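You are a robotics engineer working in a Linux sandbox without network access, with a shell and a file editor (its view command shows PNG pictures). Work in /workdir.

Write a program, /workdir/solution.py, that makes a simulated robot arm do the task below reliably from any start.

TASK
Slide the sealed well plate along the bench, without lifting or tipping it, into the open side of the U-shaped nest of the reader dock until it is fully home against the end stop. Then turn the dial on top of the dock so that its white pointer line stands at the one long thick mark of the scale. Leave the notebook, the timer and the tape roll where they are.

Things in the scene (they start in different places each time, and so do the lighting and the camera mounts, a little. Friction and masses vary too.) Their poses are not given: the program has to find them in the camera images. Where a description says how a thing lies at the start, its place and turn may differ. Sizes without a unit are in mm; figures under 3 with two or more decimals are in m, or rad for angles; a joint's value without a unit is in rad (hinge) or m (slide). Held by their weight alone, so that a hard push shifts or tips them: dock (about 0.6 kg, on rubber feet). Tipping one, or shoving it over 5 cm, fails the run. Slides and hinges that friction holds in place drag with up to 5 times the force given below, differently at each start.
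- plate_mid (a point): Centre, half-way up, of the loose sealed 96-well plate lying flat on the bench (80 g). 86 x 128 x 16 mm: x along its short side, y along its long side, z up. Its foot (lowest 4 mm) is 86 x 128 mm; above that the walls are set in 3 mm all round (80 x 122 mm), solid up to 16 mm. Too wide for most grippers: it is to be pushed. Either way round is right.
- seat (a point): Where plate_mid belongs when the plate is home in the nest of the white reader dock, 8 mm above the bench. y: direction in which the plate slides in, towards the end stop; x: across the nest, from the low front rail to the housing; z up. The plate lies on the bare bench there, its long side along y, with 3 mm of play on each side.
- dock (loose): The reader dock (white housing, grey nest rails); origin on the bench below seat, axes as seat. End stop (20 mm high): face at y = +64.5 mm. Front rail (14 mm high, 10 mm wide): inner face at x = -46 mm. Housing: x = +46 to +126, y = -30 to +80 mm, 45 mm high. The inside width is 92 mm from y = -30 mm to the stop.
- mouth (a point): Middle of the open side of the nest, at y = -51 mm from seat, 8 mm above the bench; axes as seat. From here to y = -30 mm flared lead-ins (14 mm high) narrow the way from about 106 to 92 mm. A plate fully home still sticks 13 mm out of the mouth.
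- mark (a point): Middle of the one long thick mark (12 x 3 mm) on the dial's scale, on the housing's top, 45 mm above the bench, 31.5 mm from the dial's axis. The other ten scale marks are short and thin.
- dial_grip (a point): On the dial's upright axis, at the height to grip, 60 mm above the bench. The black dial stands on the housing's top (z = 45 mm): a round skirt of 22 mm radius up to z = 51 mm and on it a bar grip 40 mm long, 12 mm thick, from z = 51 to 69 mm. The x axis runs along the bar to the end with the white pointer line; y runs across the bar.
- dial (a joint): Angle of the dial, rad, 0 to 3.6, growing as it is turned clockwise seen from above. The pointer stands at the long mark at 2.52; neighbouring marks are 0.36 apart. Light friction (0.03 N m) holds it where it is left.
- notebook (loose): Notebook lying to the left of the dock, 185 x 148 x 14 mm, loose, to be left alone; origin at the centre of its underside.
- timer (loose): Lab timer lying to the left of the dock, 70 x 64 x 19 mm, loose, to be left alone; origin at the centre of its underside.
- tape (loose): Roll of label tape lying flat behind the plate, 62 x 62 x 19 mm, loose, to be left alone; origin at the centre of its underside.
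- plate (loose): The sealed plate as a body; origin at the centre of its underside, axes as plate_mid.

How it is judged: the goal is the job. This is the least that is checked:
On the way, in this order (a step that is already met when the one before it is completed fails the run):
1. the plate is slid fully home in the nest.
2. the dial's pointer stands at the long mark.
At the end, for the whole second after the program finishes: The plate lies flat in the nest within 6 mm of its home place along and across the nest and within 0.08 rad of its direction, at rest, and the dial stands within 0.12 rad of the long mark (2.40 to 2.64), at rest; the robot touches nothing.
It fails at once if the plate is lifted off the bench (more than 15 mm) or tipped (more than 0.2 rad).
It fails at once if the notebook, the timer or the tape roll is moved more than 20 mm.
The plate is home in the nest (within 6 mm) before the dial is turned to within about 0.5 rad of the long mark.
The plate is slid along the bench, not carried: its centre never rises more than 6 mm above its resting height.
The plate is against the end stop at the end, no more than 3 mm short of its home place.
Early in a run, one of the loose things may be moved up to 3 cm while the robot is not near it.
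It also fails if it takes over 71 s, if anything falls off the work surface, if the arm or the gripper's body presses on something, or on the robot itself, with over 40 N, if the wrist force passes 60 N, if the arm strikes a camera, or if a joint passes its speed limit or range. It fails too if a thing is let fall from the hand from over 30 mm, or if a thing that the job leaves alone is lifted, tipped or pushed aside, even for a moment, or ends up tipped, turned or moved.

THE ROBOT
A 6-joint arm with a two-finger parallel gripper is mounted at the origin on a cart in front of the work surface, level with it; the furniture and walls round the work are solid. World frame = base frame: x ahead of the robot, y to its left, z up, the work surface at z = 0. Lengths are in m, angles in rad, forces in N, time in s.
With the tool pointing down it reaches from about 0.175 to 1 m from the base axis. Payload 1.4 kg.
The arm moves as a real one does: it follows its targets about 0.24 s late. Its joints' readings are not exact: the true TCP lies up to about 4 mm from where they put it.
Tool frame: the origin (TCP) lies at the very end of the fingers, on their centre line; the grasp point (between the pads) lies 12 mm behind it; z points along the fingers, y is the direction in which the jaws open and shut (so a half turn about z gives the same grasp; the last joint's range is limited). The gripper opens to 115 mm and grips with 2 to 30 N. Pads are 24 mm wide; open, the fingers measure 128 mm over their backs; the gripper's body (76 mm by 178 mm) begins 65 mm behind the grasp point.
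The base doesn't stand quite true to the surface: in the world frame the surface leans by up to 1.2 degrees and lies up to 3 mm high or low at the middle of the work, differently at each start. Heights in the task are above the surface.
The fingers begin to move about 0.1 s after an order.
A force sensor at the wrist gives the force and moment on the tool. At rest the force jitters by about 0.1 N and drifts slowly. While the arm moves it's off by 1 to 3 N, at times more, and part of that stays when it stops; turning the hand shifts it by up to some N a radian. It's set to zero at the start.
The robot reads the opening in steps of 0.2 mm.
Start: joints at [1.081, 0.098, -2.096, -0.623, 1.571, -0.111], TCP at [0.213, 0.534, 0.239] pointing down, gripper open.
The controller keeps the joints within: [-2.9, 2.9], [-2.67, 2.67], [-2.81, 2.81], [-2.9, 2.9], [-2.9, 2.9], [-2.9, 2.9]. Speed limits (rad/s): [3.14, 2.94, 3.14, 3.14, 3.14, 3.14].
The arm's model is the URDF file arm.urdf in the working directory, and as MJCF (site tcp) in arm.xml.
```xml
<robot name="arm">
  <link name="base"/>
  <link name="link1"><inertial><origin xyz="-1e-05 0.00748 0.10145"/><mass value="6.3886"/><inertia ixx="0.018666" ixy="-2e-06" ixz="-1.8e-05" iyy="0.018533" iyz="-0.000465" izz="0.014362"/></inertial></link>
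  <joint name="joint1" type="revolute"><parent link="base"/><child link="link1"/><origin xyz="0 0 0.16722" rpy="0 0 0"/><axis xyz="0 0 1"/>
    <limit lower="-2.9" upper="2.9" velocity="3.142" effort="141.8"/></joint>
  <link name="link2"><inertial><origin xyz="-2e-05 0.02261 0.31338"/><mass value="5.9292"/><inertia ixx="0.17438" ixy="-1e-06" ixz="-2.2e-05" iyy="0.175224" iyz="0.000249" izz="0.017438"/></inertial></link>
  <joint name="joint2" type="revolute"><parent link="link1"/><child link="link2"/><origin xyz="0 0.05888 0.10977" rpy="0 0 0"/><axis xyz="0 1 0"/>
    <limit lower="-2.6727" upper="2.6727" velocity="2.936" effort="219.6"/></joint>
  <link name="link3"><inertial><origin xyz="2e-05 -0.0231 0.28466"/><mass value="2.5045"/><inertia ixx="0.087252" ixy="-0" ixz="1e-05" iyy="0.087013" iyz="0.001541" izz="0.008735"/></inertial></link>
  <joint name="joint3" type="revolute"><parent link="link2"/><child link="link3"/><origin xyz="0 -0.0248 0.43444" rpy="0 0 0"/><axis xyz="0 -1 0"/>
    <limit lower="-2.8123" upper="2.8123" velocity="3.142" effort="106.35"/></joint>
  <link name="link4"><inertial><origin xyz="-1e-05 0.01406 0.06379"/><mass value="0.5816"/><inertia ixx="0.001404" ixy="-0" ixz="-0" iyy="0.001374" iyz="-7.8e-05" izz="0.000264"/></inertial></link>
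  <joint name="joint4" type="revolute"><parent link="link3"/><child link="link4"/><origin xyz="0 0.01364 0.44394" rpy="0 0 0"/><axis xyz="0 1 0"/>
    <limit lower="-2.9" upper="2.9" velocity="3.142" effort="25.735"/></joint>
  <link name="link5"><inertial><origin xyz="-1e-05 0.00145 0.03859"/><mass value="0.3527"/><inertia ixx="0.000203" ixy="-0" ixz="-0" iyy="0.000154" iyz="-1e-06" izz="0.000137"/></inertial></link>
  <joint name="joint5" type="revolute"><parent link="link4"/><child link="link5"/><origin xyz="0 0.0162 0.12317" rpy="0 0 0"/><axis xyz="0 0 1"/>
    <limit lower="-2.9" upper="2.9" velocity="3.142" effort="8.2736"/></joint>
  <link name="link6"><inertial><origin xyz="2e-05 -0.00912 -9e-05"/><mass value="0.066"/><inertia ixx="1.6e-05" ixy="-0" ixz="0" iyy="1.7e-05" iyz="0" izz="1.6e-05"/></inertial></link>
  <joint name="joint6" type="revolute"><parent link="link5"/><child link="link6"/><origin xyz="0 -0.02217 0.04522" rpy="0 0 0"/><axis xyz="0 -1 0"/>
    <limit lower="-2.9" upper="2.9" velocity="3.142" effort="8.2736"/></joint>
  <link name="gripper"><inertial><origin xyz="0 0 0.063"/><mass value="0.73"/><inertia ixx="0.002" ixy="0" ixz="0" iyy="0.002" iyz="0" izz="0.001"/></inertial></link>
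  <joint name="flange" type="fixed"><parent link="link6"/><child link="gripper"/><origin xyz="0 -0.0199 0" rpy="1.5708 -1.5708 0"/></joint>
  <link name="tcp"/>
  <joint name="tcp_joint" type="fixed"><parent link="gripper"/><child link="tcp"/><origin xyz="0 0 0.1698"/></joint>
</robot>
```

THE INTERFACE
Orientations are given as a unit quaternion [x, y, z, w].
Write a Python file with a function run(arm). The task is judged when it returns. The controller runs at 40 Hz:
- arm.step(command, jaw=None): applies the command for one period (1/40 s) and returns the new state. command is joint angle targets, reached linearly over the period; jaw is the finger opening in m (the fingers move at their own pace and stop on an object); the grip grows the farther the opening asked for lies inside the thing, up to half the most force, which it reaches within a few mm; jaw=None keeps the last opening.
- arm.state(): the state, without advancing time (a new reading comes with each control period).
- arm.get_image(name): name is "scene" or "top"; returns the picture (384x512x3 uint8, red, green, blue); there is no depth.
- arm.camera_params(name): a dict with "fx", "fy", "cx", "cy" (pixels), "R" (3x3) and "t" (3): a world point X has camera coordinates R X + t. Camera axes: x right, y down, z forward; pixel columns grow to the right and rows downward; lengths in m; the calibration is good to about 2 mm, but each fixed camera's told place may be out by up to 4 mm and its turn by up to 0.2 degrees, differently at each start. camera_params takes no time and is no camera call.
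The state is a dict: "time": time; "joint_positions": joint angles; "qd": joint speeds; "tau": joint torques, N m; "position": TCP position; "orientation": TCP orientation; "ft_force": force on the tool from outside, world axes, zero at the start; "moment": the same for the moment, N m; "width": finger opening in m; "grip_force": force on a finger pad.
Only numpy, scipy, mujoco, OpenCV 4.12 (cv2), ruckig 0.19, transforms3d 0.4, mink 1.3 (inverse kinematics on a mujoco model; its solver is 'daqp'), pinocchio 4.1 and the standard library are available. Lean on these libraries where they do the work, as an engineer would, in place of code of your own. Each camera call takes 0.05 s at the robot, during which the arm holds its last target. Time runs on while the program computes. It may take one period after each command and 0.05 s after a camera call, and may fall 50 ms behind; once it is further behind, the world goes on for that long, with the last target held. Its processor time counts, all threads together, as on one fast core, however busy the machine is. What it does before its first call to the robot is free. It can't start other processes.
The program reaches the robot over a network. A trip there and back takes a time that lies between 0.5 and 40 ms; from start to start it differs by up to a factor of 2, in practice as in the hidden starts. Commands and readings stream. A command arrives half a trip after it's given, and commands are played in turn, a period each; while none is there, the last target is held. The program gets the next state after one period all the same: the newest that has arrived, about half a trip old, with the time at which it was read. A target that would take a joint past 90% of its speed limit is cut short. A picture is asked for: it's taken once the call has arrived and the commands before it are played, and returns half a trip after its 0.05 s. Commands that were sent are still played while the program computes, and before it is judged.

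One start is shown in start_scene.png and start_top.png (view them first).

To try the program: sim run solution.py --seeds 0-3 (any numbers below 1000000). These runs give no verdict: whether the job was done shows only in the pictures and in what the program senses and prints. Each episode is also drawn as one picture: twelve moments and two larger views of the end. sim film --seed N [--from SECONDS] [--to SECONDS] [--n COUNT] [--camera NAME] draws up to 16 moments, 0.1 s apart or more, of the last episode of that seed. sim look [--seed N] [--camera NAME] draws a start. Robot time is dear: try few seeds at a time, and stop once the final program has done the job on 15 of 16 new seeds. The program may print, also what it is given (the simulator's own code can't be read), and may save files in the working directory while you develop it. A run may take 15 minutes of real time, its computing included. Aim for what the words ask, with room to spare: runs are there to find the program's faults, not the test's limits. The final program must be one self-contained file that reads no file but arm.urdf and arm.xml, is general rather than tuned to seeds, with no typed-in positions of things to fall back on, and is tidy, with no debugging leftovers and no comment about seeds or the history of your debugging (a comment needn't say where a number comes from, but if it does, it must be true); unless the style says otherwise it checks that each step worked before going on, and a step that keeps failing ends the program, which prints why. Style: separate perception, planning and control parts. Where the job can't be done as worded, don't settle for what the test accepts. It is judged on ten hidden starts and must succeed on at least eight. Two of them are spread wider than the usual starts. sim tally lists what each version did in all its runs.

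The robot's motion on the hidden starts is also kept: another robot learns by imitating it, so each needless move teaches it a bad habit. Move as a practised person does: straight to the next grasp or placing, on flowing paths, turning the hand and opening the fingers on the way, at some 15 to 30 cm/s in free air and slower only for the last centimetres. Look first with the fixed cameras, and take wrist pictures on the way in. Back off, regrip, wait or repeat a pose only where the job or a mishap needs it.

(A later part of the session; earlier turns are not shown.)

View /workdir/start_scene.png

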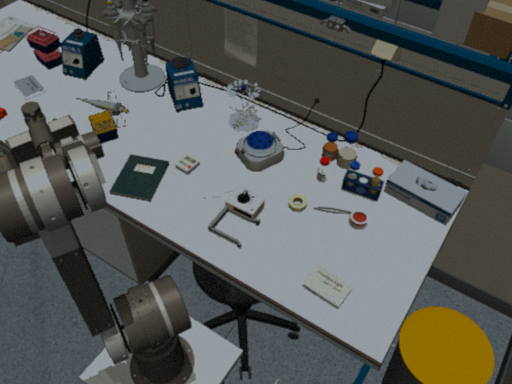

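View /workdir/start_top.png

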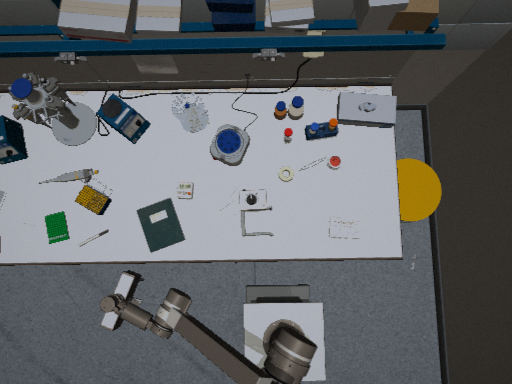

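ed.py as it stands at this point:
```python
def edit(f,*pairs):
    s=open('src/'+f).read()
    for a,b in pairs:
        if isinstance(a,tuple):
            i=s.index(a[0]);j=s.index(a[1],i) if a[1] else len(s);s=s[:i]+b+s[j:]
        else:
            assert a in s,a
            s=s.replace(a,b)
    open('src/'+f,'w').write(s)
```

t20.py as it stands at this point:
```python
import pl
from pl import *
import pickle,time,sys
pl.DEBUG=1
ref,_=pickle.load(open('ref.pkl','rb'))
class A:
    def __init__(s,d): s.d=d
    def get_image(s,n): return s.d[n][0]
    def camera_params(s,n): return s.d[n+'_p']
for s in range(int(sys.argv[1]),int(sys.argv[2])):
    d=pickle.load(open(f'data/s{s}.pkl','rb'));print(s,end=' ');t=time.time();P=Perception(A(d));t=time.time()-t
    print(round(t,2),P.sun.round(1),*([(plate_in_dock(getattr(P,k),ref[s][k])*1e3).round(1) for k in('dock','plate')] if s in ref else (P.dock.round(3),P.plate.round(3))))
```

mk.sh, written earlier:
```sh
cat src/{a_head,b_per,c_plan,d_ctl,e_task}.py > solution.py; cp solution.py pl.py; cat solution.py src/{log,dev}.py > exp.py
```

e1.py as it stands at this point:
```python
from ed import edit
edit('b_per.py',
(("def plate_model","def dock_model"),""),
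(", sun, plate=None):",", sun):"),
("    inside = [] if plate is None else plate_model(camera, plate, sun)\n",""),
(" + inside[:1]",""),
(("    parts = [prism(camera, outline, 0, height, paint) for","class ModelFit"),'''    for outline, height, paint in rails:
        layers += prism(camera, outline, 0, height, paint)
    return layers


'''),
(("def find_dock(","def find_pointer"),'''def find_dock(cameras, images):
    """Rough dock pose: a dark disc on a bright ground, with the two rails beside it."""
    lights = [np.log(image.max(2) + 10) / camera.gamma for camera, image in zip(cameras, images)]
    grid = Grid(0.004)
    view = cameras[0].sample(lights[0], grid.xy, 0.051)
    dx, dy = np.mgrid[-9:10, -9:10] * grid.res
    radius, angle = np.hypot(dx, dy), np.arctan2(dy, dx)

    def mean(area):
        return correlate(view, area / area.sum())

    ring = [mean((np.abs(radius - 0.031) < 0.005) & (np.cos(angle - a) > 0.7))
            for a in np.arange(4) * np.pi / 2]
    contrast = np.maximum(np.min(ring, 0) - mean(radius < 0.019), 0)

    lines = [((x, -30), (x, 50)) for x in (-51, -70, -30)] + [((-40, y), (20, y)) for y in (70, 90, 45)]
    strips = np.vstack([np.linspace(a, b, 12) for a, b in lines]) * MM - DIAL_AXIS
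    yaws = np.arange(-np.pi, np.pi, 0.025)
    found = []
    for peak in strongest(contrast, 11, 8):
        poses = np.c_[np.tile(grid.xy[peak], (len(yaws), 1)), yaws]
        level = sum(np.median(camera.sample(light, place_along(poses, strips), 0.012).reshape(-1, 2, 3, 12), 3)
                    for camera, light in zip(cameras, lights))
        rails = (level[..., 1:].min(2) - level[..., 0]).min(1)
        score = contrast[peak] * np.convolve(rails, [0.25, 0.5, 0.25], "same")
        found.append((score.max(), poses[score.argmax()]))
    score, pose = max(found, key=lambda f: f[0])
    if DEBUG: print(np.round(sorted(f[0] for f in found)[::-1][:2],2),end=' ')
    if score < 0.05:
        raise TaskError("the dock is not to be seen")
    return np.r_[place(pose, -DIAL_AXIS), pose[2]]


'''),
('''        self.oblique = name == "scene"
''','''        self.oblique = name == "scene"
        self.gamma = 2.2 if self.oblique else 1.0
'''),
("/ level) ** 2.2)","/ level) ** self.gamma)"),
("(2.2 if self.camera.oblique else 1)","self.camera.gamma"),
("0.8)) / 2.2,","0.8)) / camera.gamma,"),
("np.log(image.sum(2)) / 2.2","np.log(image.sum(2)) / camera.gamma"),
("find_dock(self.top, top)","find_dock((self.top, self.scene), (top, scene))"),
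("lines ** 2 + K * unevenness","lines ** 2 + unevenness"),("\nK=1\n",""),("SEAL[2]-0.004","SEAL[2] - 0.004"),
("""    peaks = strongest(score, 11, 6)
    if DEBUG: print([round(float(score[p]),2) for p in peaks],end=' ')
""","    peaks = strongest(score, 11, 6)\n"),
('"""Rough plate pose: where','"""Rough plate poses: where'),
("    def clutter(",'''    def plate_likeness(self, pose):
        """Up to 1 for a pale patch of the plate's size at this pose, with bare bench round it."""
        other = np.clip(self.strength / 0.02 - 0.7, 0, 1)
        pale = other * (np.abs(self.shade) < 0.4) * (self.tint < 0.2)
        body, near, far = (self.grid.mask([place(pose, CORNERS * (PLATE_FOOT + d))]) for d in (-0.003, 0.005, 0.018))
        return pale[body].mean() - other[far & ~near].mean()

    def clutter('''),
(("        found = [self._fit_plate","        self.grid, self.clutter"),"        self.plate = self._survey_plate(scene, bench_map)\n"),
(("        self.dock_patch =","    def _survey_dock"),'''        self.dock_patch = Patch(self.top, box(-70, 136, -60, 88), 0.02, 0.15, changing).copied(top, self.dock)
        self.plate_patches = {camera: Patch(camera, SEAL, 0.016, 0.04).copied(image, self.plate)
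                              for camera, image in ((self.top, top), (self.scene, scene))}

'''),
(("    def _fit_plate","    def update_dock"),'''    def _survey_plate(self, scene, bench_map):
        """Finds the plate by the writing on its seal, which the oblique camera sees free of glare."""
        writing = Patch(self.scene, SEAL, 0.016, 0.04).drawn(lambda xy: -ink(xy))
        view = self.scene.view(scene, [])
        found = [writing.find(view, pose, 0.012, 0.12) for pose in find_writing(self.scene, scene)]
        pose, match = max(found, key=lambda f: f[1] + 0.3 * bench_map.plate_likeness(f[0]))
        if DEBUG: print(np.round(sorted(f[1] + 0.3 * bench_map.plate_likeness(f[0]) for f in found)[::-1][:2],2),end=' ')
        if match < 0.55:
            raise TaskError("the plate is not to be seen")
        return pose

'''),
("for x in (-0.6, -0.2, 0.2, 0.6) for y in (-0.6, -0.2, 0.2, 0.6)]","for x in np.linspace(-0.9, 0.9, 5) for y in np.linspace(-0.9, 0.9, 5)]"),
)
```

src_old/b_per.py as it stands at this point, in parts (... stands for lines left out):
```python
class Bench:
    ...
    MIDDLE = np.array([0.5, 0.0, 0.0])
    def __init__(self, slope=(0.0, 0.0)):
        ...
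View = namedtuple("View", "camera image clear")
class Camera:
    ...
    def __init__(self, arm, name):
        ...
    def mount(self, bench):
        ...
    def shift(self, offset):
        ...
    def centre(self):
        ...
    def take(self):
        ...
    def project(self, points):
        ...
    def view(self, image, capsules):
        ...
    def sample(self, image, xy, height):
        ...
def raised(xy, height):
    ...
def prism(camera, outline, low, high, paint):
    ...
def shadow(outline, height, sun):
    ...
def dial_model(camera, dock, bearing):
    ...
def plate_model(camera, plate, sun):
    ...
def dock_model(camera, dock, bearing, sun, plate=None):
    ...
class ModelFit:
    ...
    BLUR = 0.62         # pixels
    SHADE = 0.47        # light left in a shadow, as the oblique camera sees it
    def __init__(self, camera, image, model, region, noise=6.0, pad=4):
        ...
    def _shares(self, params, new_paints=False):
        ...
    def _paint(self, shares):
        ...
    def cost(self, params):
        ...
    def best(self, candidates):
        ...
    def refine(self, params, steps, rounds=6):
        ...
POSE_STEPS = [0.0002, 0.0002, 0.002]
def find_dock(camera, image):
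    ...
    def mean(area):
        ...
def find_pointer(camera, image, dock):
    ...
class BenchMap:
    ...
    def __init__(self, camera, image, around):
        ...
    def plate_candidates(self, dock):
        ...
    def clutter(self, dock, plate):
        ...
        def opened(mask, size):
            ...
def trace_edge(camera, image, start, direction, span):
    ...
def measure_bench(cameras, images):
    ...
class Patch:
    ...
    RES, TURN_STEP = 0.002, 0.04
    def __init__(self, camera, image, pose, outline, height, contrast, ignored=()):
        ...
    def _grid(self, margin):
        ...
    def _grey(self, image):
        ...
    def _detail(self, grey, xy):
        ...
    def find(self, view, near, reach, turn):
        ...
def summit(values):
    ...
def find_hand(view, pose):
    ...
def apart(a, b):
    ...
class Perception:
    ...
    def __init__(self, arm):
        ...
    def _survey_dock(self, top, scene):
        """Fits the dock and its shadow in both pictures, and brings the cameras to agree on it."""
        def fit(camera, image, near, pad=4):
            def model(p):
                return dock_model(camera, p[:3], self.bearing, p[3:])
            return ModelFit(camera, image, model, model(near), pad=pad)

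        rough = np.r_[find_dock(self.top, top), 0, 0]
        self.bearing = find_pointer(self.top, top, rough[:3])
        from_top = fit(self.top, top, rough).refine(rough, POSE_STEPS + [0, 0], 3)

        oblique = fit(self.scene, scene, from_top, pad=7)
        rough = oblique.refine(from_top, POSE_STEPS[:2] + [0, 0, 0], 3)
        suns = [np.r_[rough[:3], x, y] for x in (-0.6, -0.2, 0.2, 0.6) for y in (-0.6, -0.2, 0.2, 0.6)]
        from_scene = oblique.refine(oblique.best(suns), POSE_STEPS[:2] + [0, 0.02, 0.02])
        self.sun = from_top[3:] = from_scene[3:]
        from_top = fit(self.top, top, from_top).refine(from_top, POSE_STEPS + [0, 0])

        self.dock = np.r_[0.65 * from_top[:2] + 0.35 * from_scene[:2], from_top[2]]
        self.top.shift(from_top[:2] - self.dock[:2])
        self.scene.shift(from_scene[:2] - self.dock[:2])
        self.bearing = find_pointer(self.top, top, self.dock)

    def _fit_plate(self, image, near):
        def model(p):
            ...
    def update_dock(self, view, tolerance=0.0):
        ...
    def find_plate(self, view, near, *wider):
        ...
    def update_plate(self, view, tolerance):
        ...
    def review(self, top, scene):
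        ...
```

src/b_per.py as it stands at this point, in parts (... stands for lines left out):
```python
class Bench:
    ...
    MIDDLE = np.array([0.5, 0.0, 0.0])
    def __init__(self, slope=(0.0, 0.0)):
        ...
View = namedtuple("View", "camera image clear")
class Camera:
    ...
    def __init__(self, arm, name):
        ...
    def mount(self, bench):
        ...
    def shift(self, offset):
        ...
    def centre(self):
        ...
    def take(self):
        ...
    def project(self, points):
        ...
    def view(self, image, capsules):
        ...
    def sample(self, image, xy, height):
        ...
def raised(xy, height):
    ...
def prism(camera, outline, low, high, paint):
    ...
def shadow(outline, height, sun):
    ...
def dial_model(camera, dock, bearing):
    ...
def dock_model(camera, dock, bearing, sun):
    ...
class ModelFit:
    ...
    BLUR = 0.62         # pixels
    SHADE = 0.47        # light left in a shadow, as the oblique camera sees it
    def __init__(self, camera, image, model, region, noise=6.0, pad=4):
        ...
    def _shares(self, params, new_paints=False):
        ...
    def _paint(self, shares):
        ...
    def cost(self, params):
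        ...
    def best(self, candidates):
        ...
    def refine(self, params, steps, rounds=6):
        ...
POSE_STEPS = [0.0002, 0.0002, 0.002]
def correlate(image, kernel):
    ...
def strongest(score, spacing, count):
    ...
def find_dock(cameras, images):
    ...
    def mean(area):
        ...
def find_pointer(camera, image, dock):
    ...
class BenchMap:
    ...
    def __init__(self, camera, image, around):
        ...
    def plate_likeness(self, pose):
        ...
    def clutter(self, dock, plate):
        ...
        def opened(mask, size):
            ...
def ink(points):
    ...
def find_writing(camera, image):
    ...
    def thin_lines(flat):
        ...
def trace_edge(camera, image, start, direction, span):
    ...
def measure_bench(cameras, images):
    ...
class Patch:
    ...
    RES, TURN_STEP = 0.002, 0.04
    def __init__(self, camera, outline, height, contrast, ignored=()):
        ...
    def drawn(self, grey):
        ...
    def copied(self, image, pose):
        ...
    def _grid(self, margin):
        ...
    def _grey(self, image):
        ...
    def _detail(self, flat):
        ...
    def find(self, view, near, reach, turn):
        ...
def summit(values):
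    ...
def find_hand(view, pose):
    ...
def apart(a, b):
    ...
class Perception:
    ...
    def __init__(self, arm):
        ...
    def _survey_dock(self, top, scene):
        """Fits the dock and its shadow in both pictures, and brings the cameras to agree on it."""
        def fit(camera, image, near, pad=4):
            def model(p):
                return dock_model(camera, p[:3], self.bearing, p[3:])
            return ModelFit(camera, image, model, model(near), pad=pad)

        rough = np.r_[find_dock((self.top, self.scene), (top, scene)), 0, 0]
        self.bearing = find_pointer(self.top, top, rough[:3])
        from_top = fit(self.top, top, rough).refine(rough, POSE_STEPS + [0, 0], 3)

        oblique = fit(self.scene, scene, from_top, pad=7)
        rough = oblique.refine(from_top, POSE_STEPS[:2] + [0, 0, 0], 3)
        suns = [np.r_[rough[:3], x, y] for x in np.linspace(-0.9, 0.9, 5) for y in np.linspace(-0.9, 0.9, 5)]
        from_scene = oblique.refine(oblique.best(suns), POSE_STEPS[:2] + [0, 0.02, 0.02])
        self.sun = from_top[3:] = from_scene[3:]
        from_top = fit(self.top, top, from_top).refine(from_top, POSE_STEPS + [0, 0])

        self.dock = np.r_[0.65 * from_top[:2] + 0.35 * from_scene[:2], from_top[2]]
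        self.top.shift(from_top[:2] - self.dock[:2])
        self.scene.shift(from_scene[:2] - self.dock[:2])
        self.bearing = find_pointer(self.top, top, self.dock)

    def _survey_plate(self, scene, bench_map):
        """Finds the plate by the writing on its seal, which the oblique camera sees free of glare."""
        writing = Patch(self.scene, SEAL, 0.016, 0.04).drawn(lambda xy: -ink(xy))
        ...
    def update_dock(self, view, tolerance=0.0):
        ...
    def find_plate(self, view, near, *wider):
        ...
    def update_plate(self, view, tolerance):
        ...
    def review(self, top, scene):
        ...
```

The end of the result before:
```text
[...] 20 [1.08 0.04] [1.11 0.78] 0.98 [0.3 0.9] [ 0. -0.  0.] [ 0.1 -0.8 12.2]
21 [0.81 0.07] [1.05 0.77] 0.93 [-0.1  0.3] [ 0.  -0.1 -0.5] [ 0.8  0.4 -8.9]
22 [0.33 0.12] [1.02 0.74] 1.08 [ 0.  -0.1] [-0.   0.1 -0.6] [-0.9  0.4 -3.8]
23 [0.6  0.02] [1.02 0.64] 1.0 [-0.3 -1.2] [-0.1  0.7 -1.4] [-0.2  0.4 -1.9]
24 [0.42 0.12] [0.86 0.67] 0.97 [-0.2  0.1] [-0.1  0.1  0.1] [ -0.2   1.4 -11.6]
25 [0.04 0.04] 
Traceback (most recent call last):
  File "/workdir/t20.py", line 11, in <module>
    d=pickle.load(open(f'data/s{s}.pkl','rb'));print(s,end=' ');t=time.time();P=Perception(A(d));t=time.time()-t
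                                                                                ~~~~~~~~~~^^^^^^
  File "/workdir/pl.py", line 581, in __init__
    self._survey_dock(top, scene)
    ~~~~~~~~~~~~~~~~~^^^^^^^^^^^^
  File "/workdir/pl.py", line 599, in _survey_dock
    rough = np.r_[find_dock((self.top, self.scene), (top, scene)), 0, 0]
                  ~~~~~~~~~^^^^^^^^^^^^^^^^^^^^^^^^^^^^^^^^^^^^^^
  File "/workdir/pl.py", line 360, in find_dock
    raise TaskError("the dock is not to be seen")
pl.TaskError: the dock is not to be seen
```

```bash
cd /workdir && cat > t21.py <<'E'
from pl import *
import pickle,sys
ref,_=pickle.load(open('ref.pkl','rb'))
class A:
    def __init__(s,d): s.d=d
    def get_image(s,n): return s.d[n][0]
    def camera_params(s,n): return s.d[n+'_p']
R=[];g=Grid(.0008,(-.1,-.09),(.16,.12))
for s in (9,19,22,24,25):
    d=pickle.load(open(f'data/s{s}.pkl','rb'));a=A(d);p=ref[s]['dock'] if s in ref else np.array([.47,-.005,-.03])
    R.append(np.vstack([Camera(a,n).sample(d[n][0],place(p,g.xy),.012) for n in('top','scene')]))
cv2.imwrite('/tmp/z.png',np.hstack(R)[...,::-1])
E
python t21.py
```

View /tmp/z.png

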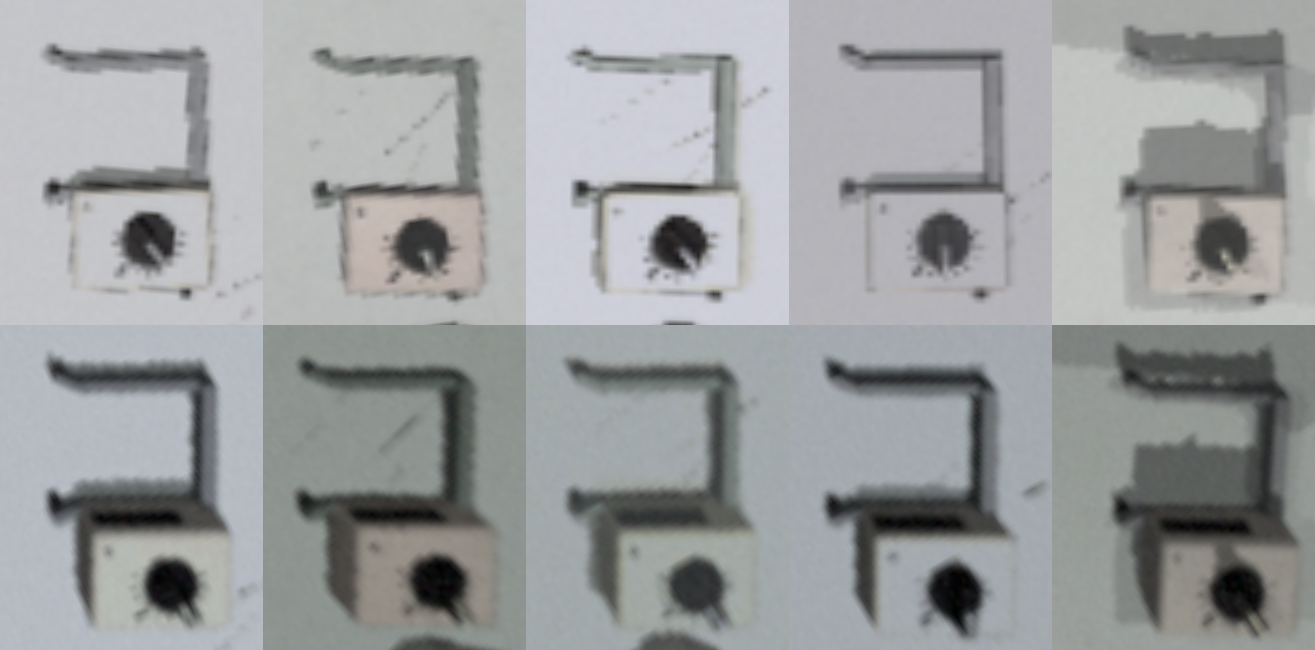

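```bash
cd /workdir && cat > e1.py <<'E'
from ed import edit
edit('b_per.py',
("for x in (-51, -70, -30)] + [((-40, y), (20, y)) for y in (70, 90, 45)]","for x in (-51, -75, -27)] + [((-40, y), (20, y)) for y in (70, 94, 46)]"),
("strips), 0.012)","strips), 0.008)"),
("rails = (level[..., 1:].min(2) - level[..., 0]).min(1)","rails = (level[..., 1:].mean(2) - level[..., 0]).min(1)"),
(("        rough = np.r_[find_dock","        self.top.shift("),'''        rough = np.r_[find_dock((self.top, self.scene), (top, scene)), 0, 0]
        self.bearing = find_pointer(self.top, top, rough[:3])
        oblique = fit(self.scene, scene, rough, pad=7)
        near = oblique.refine(rough, POSE_STEPS + [0, 0], 3)
        suns = [np.r_[near[:3], x, y] for x in np.linspace(-0.8, 0.8, 5) for y in np.linspace(-0.8, 0.8, 5)]
        from_scene = oblique.refine(oblique.best(suns), POSE_STEPS + [0.02, 0.02], 8)
        above = fit(self.top, top, from_scene)
        starts = [from_scene + [x, y, 0, 0, 0] for x in (-0.003, 0, 0.003) for y in (-0.003, 0, 0.003)]
        from_top = above.refine(above.best(starts), POSE_STEPS + [0, 0], 8)
        self.sun=from_scene[3:]
        if DEBUG: print('rough',(plate_in_dock(rough,from_top)*1e3).round(),'scene',(plate_in_dock(from_scene,from_top)*1e3).round(1),end=' ')

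        self.dock = 0.65 * from_top[:3] + 0.35 * from_scene[:3]
'''),
("        if DEBUG: print(np.round(sorted(f[1] +","        if DEBUG>1: print(np.round(sorted(f[1] +"),
)
E
python e1.py; bash mk.sh; OMP_NUM_THREADS=1 python t20.py 0 60
```

```text
0 [0.85 0.28] rough [ -1.   3. -43.] scene [ -4.5   0.4 -15.8] 1.07 [ 0.  -0.2] [-0.1  0.4 -5.1] [-0.1 -0.8 -0.1]
1 [1.59 0.31] rough [ 0. -4. 41.] scene [ 4.7 -3.7 -4.6] 0.99 [-0.1  0.1] [ 0.1 -0.   0.2] [  0.7  -0.1 -10.5]
2 [0.96 0.34] rough [ -2.   3. -48.] scene [-7.1  2.2 -8.4] 1.02 [-0.  -0.5] [-0.1  0.9 -6.9] [ 0.7 -0.1 -4. ]
3 [1.01 0.29] rough [  1.   0. -18.] scene [-0.9  2.2 -5.5] 1.1 [-0.1  0. ] [-0.2  0.2 -2.5] [-0.6 -0.8 -2.1]
4 [1.07 0.27] rough [-1.  0. -8.] scene [  2.3   4.2 -15.7] 0.99 [-0.   0.1] [-0.2  0.7 -5.6] [-0.6 -1.  -6.8]
5 [1.28 0.33] rough [-1.  1.  7.] scene [  1.    2.  -15.7] 1.04 [0. 0.] [-0.1  0.1 -5.9] [-0.9 -1.9 -1.6]
6 [0.58 0.19] rough [ -1.   3. -61.] scene [  3.    6.9 -14.1] 0.98 [-0.2  0.1] [-0.   0.2 -3.8] [ 0.4  1.9 -5.9]
7 [0.91 0.27] rough [-0.  1. -1.] scene [-6.3 -2.4 -9.1] 1.09 [-0. -0.] [-0.1  0.2 -4.1] [-0.4 -0.4 12.5]
8 [0.78 0.25] rough [ 0. -5. 53.] scene [ 7.7  0.4 -6.5] 1.09 [ 0.  -0.1] [ 0.   0.2 -1.6] [-0.6  0.  -5.9]
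9 [0.82 0.29] rough [ -0.   4. -65.] scene [-4.3  5.3 -6.1] 0.99 [-0.3 -0. ] [ 0.1 -0.  -1.2] [ 0.5  0.3 -7.8]
10 [0.8 0.2] rough [ -0.   1. -15.] scene [  4.1   3.7 -16. ] 1.03 [0.1 0. ] [-0.2  0.4 -5.8] [-0.7 -1.1  4.2]
11 [1.28 0.2 ] rough [-3. -3. 10.] scene [-1.4 -2.  -3.2] 0.99 [-0.6 -0.6] [-0.1  1.3 -6.6] [  0.6  -1.4 -16.1]
12 [1.13 0.3 ] rough [-1. -3. 51.] scene [  1.4  -3.6 -13. ] 1.02 [0.3 0.1] [-0.1  0.2 -4.8] [0.1 2.2 2.9]
13 [0.67 0.23] rough [ -1.   3. -58.] scene [ -2.1   1.6 -10.2] 0.97 [-0.1  0.1] [-0.1  0.2 -4.9] [-0.1 -0.8 -5.8]
14 [0.95 0.22] rough [-2. -3. 20.] scene [ 2.6  0.1 -4.5] 0.98 [0.2 0. ] [-0.5  0.1 -2.5] [0.2 0.4 1. ]
15 [0.75 0.12] rough [ 1. -4. 48.] scene [  1.3  -4.7 -15.9] 1.04 [0.3 0.1] [-0.   0.2 -3.3] [-0.1  0.9  5.3]
16 [1.26 0.28] rough [ -1.   5. -45.] scene [  5.4   8.8 -10. ] 1.1 [-0.1  0.2] [-0.3  0.3 -7.3] [-0.1 -0.3  0.4]
17 [0.81 0.2 ] rough [ 2. -1. 20.] scene [ 1.7  1.4 -7.9] 1.02 [-0.2  0.1] [ 0.1 -0.  -3. ] [ 0.   0.5 -2.7]
18 [1.28 0.32] rough [ 2. -3. 50.] scene [  2.7  -5.7 -14.4] 1.01 [0.1 0. ] [-0.2  0.1 -5.4] [-0.3 -0.   3. ]
19 [0.57 0.2 ] rough [ -0.   1. -10.] scene [ -9.1  -7.8 -13.4] 1.05 [0.2 0.2] [ 0.1  0.4 -5.7] [-0.9 -0.8 -5.5]
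20 [1.06 0.33] rough [ -2.   5. -56.] scene [  4.1   5.3 -16.9] 0.91 [0.4 0.9] [ 0.1 -0.7 -5.3] [-0.2  0.7 12.1]
21 [0.86 0.17] rough [ -2.   1. -38.] scene [  2.7   3.9 -10.6] 0.95 [-0.1  0.3] [ 0.1 -0.1 -3.7] [ 0.9  0.3 -8.9]
22 [0.69 0.33] rough [ -1.   3. -61.] scene [-6.9 -1.2  0.6] 0.96 [ 0.  -0.1] [-0.  -0.1  1.1] [-0.9  0.7 -3.3]
23 [0.97 0.31] rough [ -2.   0. -53.] scene [-0.6  3.9 -3.2] 0.99 [-0.3 -1.3] [ 0.   1.2 -1. ] [-0.3  0.3 -2. ]
24 [0.55 0.22] rough [ 1. -6. 61.] scene [-3.3 -8.  -4.6] 0.95 [-0.2  0. ] [ 0.2  0.  -2.3] [  0.1   1.4 -11. ]
25 [0.46 0.16] rough [-1. -4. 42.] scene [-2.  -2.9 -6.5] 0.99 [-1.1 -0.1] [ 0.474  0.014 -0.061] [ 0.499 -0.312 -0.04 ]
26 [0.84 0.21] rough [ -1.   1. -19.] scene [-3.5  1.2 -6. ] 0.9 [ 0.1 -0.1] [ 0.1  0.1 -2.1] [ 0.4 -1.2 -0.8]
27 [1.44 0.32] rough [ -3.   3. -13.] scene [-3.6  4.1 -5.5] 0.96 [-0.1  0.2] [ 0.6  0.1 -2.7] [0.  0.2 2.2]
28 [1.   0.25] rough [ -0.   0. -24.] scene [ -5.1  -2.7 -11.5] 1.02 [-0.2  0.2] [-0.   0.1 -3.9] [-0.   0.1 -2.5]
29 [0.92 0.2 ] rough [ 3. -6. 75.] scene [ 10.1  -2.3 -15.2] 1.07 [-0.1  0. ] [ 0.   0.3 -4.7] [-0.2  1.2  0.7]
30 [0.89 0.21] rough [ -3.   9. -88.] scene [6.3 1.2 0.2] 1.02 [-0.1  0.5] [ 0.8 -0.4 -2.8] [  0.3   1.4 -14.1]
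31 [0.65 0.28] rough [ -1.   6. -76.] scene [ -7.5  -1.3 -11.4] 1.02 [-0.2  0.2] [ 0.2 -0.8 -0.5] [ 0.1  1.6 -9.8]
32 [0.62 0.17] rough [ 3. -8. 89.] scene [ -3.7  -9.1 -12.6] 1.1 [ 0.2 -0.1] [-0.1  0.2 -6.5] [-1.2 -0.7  2.2]
33 [0.8  0.19] rough [ 3. -4. 47.] scene [ 0.4 -4.4 -6.2] 0.95 [0.  0.5] [ 0.4 -0.3 -3.8] [-0.4  0.5 13.9]
34 [0.67 0.15] rough [ -2.   3. -16.] scene [-1.   4.4 -5.5] 0.97 [-0.1  0.1] [ 0.1  0.  -2. ] [-0.6 -1.  10.3]
35 [0.68 0.1 ] rough [ 0. -5. 37.] scene [-0.5 -9.2 -0.1] 1.01 [ 0.1 -0.2] [-0.1  0.1 -0.8] [-0.8  0.1  8.7]
36 [0.56 0.2 ] rough [ -2.   0. -21.] scene [ 8.8  7.1 -6.3] 1.11 [-0.2  0.1] [ 0.4 -0.1 -3.3] [ 0.7 -0.1 -3.1]
37 [0.72 0.33] rough [ 0. -2.  8.] scene [-4.1 -5.1 -6.2] 0.98 [ 0.  -0.2] [-0.1  0.2 -3.2] [-0.3  0.1 -5.7]
38 [0.56 0.1 ] rough [ 0. -4. 37.] scene [-5.4 -9.1 -2.1] 1.06 [-0.  -0.2] [ 0.   0.  -0.4] [-0.4  0.5  1.8]
39 [1.11 0.33] rough [ 2. -4. 42.] scene [  4.8  -0.3 -14.9] 0.98 [ 0.2 -0. ] [-0.2  0.4 -6. ] [  0.7  -1.3 -13.8]
40 [0.6  0.15] rough [  -2.    0. -107.] scene [8.9 7.4 6.2] 1.14 [0.3 0.3] [ -0.1   8.1 -24.8] [-1.5  4.3 -3.8]
41 [0.53 0.3 ] rough [ 3. -3. 56.] scene [ 5.6 -3.  -3.5] 0.96 [-0. -0.] [-0.   0.2 -4.4] [-0.1 -0.4  1.8]
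42 [0.64 0.18] rough [ 0. -1. 15.] scene [-1.5 -0.  -3.3] 0.91 [-0.3  0. ] [-0.  -0.1 -0.7] [ 0.2  0.4 -6.3]
43 [0.7  0.28] rough [-2. -0. -1.] scene [ 5.6  5.5 -6.4] 1.01 [-0.1 -0.1] [ 0.2  0.1 -1. ] [ 0.2 -0.2 -0.9]
44 [1.35 0.32] rough [ -4.   1. -18.] scene [0.8 1.1 3.7] 0.98 [-0.6  0.2] [ 0.2 -0.4  2.7] [0.7 0.4 0.3]
45 [0.89 0.3 ] rough [ -1.   4. -63.] scene [-7.   9.2 13.5] 1.05 [-0.8 -0.6] [ -0.1   1.2 -10.8] [-1.   2.4 -9.1]
46 [0.84 0.22] rough [  0.   4. -43.] scene [ -8.3  -0.4 -11.2] 1.02 [-0.  0.] [-0.1 -0.1 -2.4] [-0.2  2.  -0.3]
47 [1.02 0.31] rough [  0.   1. -19.] scene [-3.5 -2.5 -9.7] 1.01 [-0.  0.] [-0.1  0.3 -4.4] [-0.6  0.8 -5.7]
48 [1.1  0.31] rough [-1. -0. 17.] scene [-5.  -1.5 -2.2] 0.91 [-0.3  0. ] [-0.   0.1 -0.8] [  0.8   2.4 -10.3]
49 [0.78 0.23] rough [ -1.   2. -28.] scene [-4.3  5.4 -3.5] 0.98 [-0.   0.2] [-0.1 -0.  -0.8] [-0.6 -1.2  5.4]
50 [1.35 0.26] rough [-2. -2.  2.] scene [3.2 0.8 5.7] 0.94 [ 0.  -0.4] [ 0.  -0.1  2.4] [-0.5  1.6  0.8]
51 [0.95 0.24] rough [ 2. -1.  4.] scene [ -4.7  -4.9 -14. ] 0.92 [ 0.2 -0.1] [-0.1  0.1 -6. ] [ 0.1 -0.2  0.9]
52 [0.57 0.26] rough [ -3.   2. -41.] scene [ -0.4   6.2 -26.8] 1.1 [ 0.1 -1.6] [ 0.476  0.259 -0.21 ] [ 0.589 -0.185 -0.406]
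53 [1.38 0.32] rough [ -2.   4. -56.] scene [ 4.4  9.2 -4.2] 1.15 [0.3 0.2] [-0.5  0.9 -6.5] [-0.2 -1.5  4.9]
54 [0.46 0.17] rough [  1.   2. -14.] scene [-5.7 -3.1  0.5] 1.02 [ 0.1 -0. ] [-0.2 -0.  -0.3] [  0.5  -0.2 -11.4]
55 [1.29 0.27] rough [ 1. -0.  6.] scene [  1.7   0.8 -10.6] 1.0 [-0.2  0.1] [-0.1 -0.1 -3.2] [-0.5  0.5  3.4]
56 [1.66 0.22] rough [ -3.   4. -43.] scene [ 2.7  6.5 -4.9] 0.97 [-0.5  0.3] [0.515 0.102 0.074] [ 0.576 -0.229  0.035]
57 [0.99 0.31] rough [  0.   1. -23.] scene [ -7.3  -6.2 -10.8] 0.99 [ 0.1 -0. ] [-0.1  0.1 -4.1] [-0.8 -1.7  1.4]
58 [0.47 0.17] rough [  1.   3. -39.] scene [-4.1  0.2 -7.2] 1.02 [ 0.1 -0.1] [-0.2  0.3 -6.3] [-0.5  0.8 -3.4]
59 [0.81 0.27] rough [-0.  2. -9.] scene [ 0.9  5.  -9.4] 0.99 [ 0.  -0.1] [-0.   0.3 -3.6] [-0.3  0.2  3.7]
```

```bash
cd /workdir && cat > e1.py <<'E'
from ed import edit
edit('b_per.py',
("near = oblique.refine(rough, POSE_STEPS + [0, 0], 3)","near = oblique.refine(rough, POSE_STEPS + [0, 0], 6)"),
(("        above = fit(self.top","        self.sun="),'''        axis = np.r_[place(rough, DIAL_AXIS), from_scene[2]]
        near = np.r_[place(axis, -DIAL_AXIS), from_scene[2:]]
        from_top = fit(self.top, top, near).refine(near, POSE_STEPS + [0, 0], 8)
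'''),
("self.dock = 0.65 * from_top[:3] + 0.35 * from_scene[:3]","self.dock = from_top[:3] + [0.35, 0.35, 0.2] * (from_scene - from_top)[:3]"),
("        if DEBUG: print('rough'","        self.dbg=rough,from_scene,from_top\n        if DEBUG: print('rough'"),
)
E
python e1.py; bash mk.sh; OMP_NUM_THREADS=1 python t20.py 0 60 | cut -d' ' -f1,4- | awk '{print}' | sed 's/rough \[[^]]*\]//'; cat > t7.py <<'E'
from pl import *
import pickle,time,sys
ims=[]
class A:
    def __init__(s,d): s.d=d
    def get_image(s,n): return s.d[n][0]
    def camera_params(s,n): return s.d[n+'_p']
for s in map(int,sys.argv[1:]):
    d=pickle.load(open(f'data/s{s}.pkl','rb'));P=Perception(A(d));r=[]
    for n in('scene','top'):
        c=getattr(P,n);u,v=np.maximum(c.project(np.r_[(P.dock[:2]+P.plate[:2])/2+[.02,0],.01]).astype(int)-(95,60),0)
        im=cv2.resize(d[n][0][v:v+120,u:u+190],None,fx=4,fy=4,interpolation=cv2.INTER_CUBIC)
        for p,k in dock_model(c,P.dock,P.bearing,np.zeros(2))+prism(c,place(P.plate,CORNERS*PLATE_WALL),0,.016,'plate'):
            if k in('plate','rail','stop','pointer','housing'): cv2.polylines(im,[np.round(cv2.convexHull(((c.project(p)-(u,v)+.5)*4-.5).astype('f'))*16).astype('i')],1,(255,0,0),1,cv2.LINE_AA,4)
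        cv2.putText(im,str(s),(3,15),0,.6,(0,255,255),2);r.append(im)
    ims.append(np.hstack(r))
cv2.imwrite('/tmp/z.png',np.vstack(ims)[...,::-1])
E
python t7.py 25 52 56
```

View /tmp/z.png

```text
0  scene [ -4.5   0.4 -15.7] 1.05 [ 0.  -0.2] [-0.1  0.4 -2.8] [-0.1 -0.8 -0.1]
1  scene [ 4.8 -3.7 -3.7] 0.94 [-0.1  0.1] [-0.   0.   0.2] [  0.6  -0.1 -10.4]
2  scene [-7.1  2.2 -7.4] 0.94 [-0.  -0.5] [-0.1  0.8 -5.8] [ 0.7 -0.1 -4.1]
3  scene [-1.1  2.3 -6.4] 1.02 [0.1 0.1] [ 0.1  0.1 -0.8] [-0.5 -0.8 -2.1]
4  scene [  2.5   4.2 -15.4] 0.97 [-0.   0.1] [-0.3  0.8 -3.6] [-0.7 -1.  -6.9]
5  scene [  1.2   2.1 -14.4] 1.04 [-0.3 -0.1] [-0.   0.2 -3.6] [-1.  -2.  -1.6]
6  scene [  3.    6.9 -13.5] 0.97 [-0.2  0.1] [ 0.   0.2 -1.6] [ 0.4  1.9 -5.8]
7  scene [-6.3 -2.4 -9.8] 1.05 [-0.  0.] [-0.1  0.1 -2.6] [-0.3 -0.4 12.4]
8  scene [ 7.9  0.6 -4.5] 1.01 [ 0.  -0.1] [-0.   0.2 -2. ] [-0.7 -0.2 -5.8]
9  scene [-4.5  5.4 -4.9] 1.08 [-0.3 -0. ] [ 0.2 -0.1  0.5] [ 0.6  0.3 -7.6]
10  scene [  4.1   3.6 -16.4] 1.05 [0.3 0.1] [-0.2  0.4 -3.9] [-0.7 -1.   4. ]
11 ]  scene [-1.2 -2.  -2.8] 1.02 [-0.6 -0.6] [-0.2  1.3 -6.6] [  0.4  -1.4 -17.3]
12 ]  scene [  1.7  -3.8 -13.6] 1.08 [0.  0.1] [-0.2  0.1 -2.7] [-0.1  2.4  2. ]
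13  scene [-2.   1.7 -8.7] 1.06 [-0.1  0.1] [-0.1  0.2 -3.4] [-0.1 -0.9 -5.6]
14  scene [ 2.7  0.5 -5.7] 1.06 [0.1 0.2] [-0.4 -0.3  0.1] [0.2 0.2 0.9]
15  scene [  1.3  -5.1 -16. ] 1.06 [0.  0.2] [-0.   0.2 -2. ] [-0.1  1.2  5.3]
16  scene [  5.3   9.3 -12. ] 1.01 [-0.1  0.1] [-0.1  0.4 -4.1] [-0.1 -0.7  0.4]
17 ]  scene [ 1.5  1.4 -6.9] 1.06 [-0.2 -0. ] [ 0.2  0.1 -2.8] [ 0.1  0.5 -2.6]
18  scene [  2.6  -5.8 -15.7] 1.09 [0.1 0. ] [-0.2  0.1 -2.6] [-0.3  0.   3.3]
19 ]  scene [ -9.2  -7.6 -15. ] 1.09 [0.1 0. ] [-0.1  0.3 -3.1] [-0.9 -0.9 -5.4]
20  scene [  4.2   5.4 -13.8] 0.99 [0.4 0.9] [ 0.1 -0.6 -4.1] [-0.3  0.6 12. ]
21  scene [  2.8   3.9 -10.4] 1.02 [-0.1  0.3] [ 0.  -0.1 -2.3] [ 0.9  0.3 -9. ]
22  scene [-7.1 -1.2  0.8] 1.02 [ 0.  -0.1] [ 0.1 -0.1  0.8] [-0.8  0.5 -2.7]
23  scene [-0.6  4.2 -0.7] 1.13 [-0.3 -1.3] [ 0.   1.1 -2.4] [-0.3  0.  -2.1]
24  scene [-2.9 -8.1 -5.4] 0.99 [-0.2  0.1] [-0.1  0.1 -1.9] [ -0.1   1.4 -11.2]
25  scene [-1.7 -3.  -6.5] 1.11 [-1.1 -0.1] [ 0.473  0.014 -0.06 ] [ 0.499 -0.312 -0.04 ]
26  scene [-3.5  1.2 -5.1] 0.97 [ 0.1 -0.1] [ 0.1  0.1 -1.8] [ 0.4 -1.3 -0.7]
27  scene [-3.6  4.2 -5.6] 1.03 [-0.1  0.2] [ 0.5  0.1 -1.9] [0.  0.2 2.5]
28  0.25]  scene [ -5.1  -2.7 -10.6] 1.21 [-0.2  0.2] [ 0.   0.1 -2.9] [ 0.1  0.1 -2.4]
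29 ]  scene [ 10.1  -2.3 -15. ] 1.19 [-0.1  0. ] [-0.   0.3 -2.8] [-0.3  1.2  0.5]
30  scene [6.4 1.1 0.5] 1.27 [-0.1  0.5] [ 0.8 -0.2 -3. ] [  0.3   1.5 -14.1]
31  scene [ -7.7  -1.2 -10.5] 1.04 [-0.2  0.2] [ 0.3 -0.9  0.8] [ 0.2  1.6 -9.7]
32  scene [ -4.   -9.1 -13.3] 1.1 [ 0.  -0.1] [-0.1  0.3 -3. ] [-1.1 -0.7  1.2]
33 0.19]  scene [ 0.3 -4.5 -8. ] 1.01 [0.  0.5] [ 0.5 -0.3 -2.4] [-0.3  0.6 14. ]
34  scene [-1.   4.5 -5.1] 1.02 [-0.1  0.1] [ 0.1  0.  -1.3] [-0.6 -1.1 10.6]
35 ]  scene [-0.5 -9.3 -1.2] 1.01 [ 0.1 -0.2] [-0.1  0.1 -0.4] [-0.7  0.2  8.8]
36 ]  scene [ 9.1  7.1 -6.8] 1.02 [-0.2  0.1] [ 0.4 -0.1 -1.9] [ 0.5 -0.  -1.2]
37  scene [-4.2 -5.2 -5.6] 0.99 [ 0.  -0.2] [-0.1  0.2 -2.9] [-0.3  0.2 -5.5]
38 ]  scene [-5.3 -9.2 -1. ] 1.06 [ 0.  -0.2] [-0.1  0.  -1.5] [-0.4  0.5  1.9]
39  scene [  4.8  -0.3 -13.9] 1.18 [ 0.2 -0. ] [-0.2  0.5 -4.6] [  0.6  -1.4 -13.7]
40 0.15]  scene [  8.7  17.4 -17.3] 1.56 [0.2 0.3] [ 0.1  1.6 -5.2] [-0.4 -1.7 -2.6]
41 ]  scene [ 5.7 -3.1 -2.7] 1.33 [-0. -0.] [-0.1  0.2 -5.1] [-0.1 -0.3  1.9]
42  scene [-1.6 -0.1 -3.4] 1.33 [-0.3  0. ] [ 0.   0.  -0.3] [ 0.2  0.5 -6.5]
43 0.28]  scene [ 5.9  5.5 -4.5] 1.51 [ 0.1 -0.1] [ 0.   0.2 -1.7] [ 0.  -0.3 -1.2]
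44  scene [0.9 1.1 4. ] 1.41 [-0.6  0.2] [ 0.1 -0.4  1.8] [0.7 0.4 0.4]
45 ]  scene [-7.6 11.8 -2.5] 1.41 [-0.8 -0.6] [ 0.4 -0.1  3.2] [-0.1  0.8 -7.1]
46  scene [-8.3 -0.6 -8.4] 1.5 [0.2 0. ] [-0.1  0.2 -2.5] [-0.2  2.1 -0. ]
47  scene [ -3.6  -2.5 -10.2] 1.6 [-0.  0.] [-0.1  0.2 -2.7] [-0.6  0.8 -5.7]
48 0.31]  scene [-5.1 -1.5 -3.5] 1.24 [-0.3  0. ] [-0.   0.  -0.4] [  0.8   2.4 -10.4]
49  scene [-4.3  5.5 -3.2] 1.44 [0.2 0.1] [-0.  -0.2 -0.3] [-0.6 -1.2  5.4]
50  scene [3.3 0.8 6.6] 1.17 [ 0.  -0.4] [-0.  -0.1  1. ] [-0.6  1.6  0.6]
51  scene [ -4.8  -4.9 -14.9] 1.19 [ 0.2 -0.1] [-0.1  0.2 -3.3] [ 0.2 -0.2  1. ]
52  scene [ -0.4   6.3 -26.4] 1.62 [ 0.1 -1.6] [ 0.476  0.259 -0.206] [ 0.589 -0.185 -0.405]
53  scene [ 4.4  9.9 -9.6] 1.38 [-0.1 -0. ] [ 0.   0.4 -1.6] [-0.4 -2.   3.6]
54  scene [-5.7 -3.1 -0.1] 1.41 [ 0.1 -0. ] [-0.2 -0.   0.1] [  0.6  -0.1 -11.4]
55  scene [  1.3   0.5 -10.2] 1.48 [-0.2  0.1] [ 0.2  0.1 -1.9] [-0.2  0.5  3.6]
56  scene [ 2.8  6.6 -3.5] 1.17 [-0.5  0.3] [0.515 0.102 0.075] [ 0.576 -0.229  0.035]
57  scene [ -7.4  -6.3 -11.1] 1.19 [ 0.1 -0. ] [-0.1  0.1 -2.4] [-0.7 -1.7  1.2]
58  scene [-4.4 -0.1 -6.7] 1.27 [0.1 0. ] [-0.4  0.3 -5.7] [-0.4  1.  -3.6]
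59  scene [ 1.   5.  -8.7] 1.08 [ 0.  -0.1] [-0.   0.3 -2.7] [-0.3  0.2  3.6]
```

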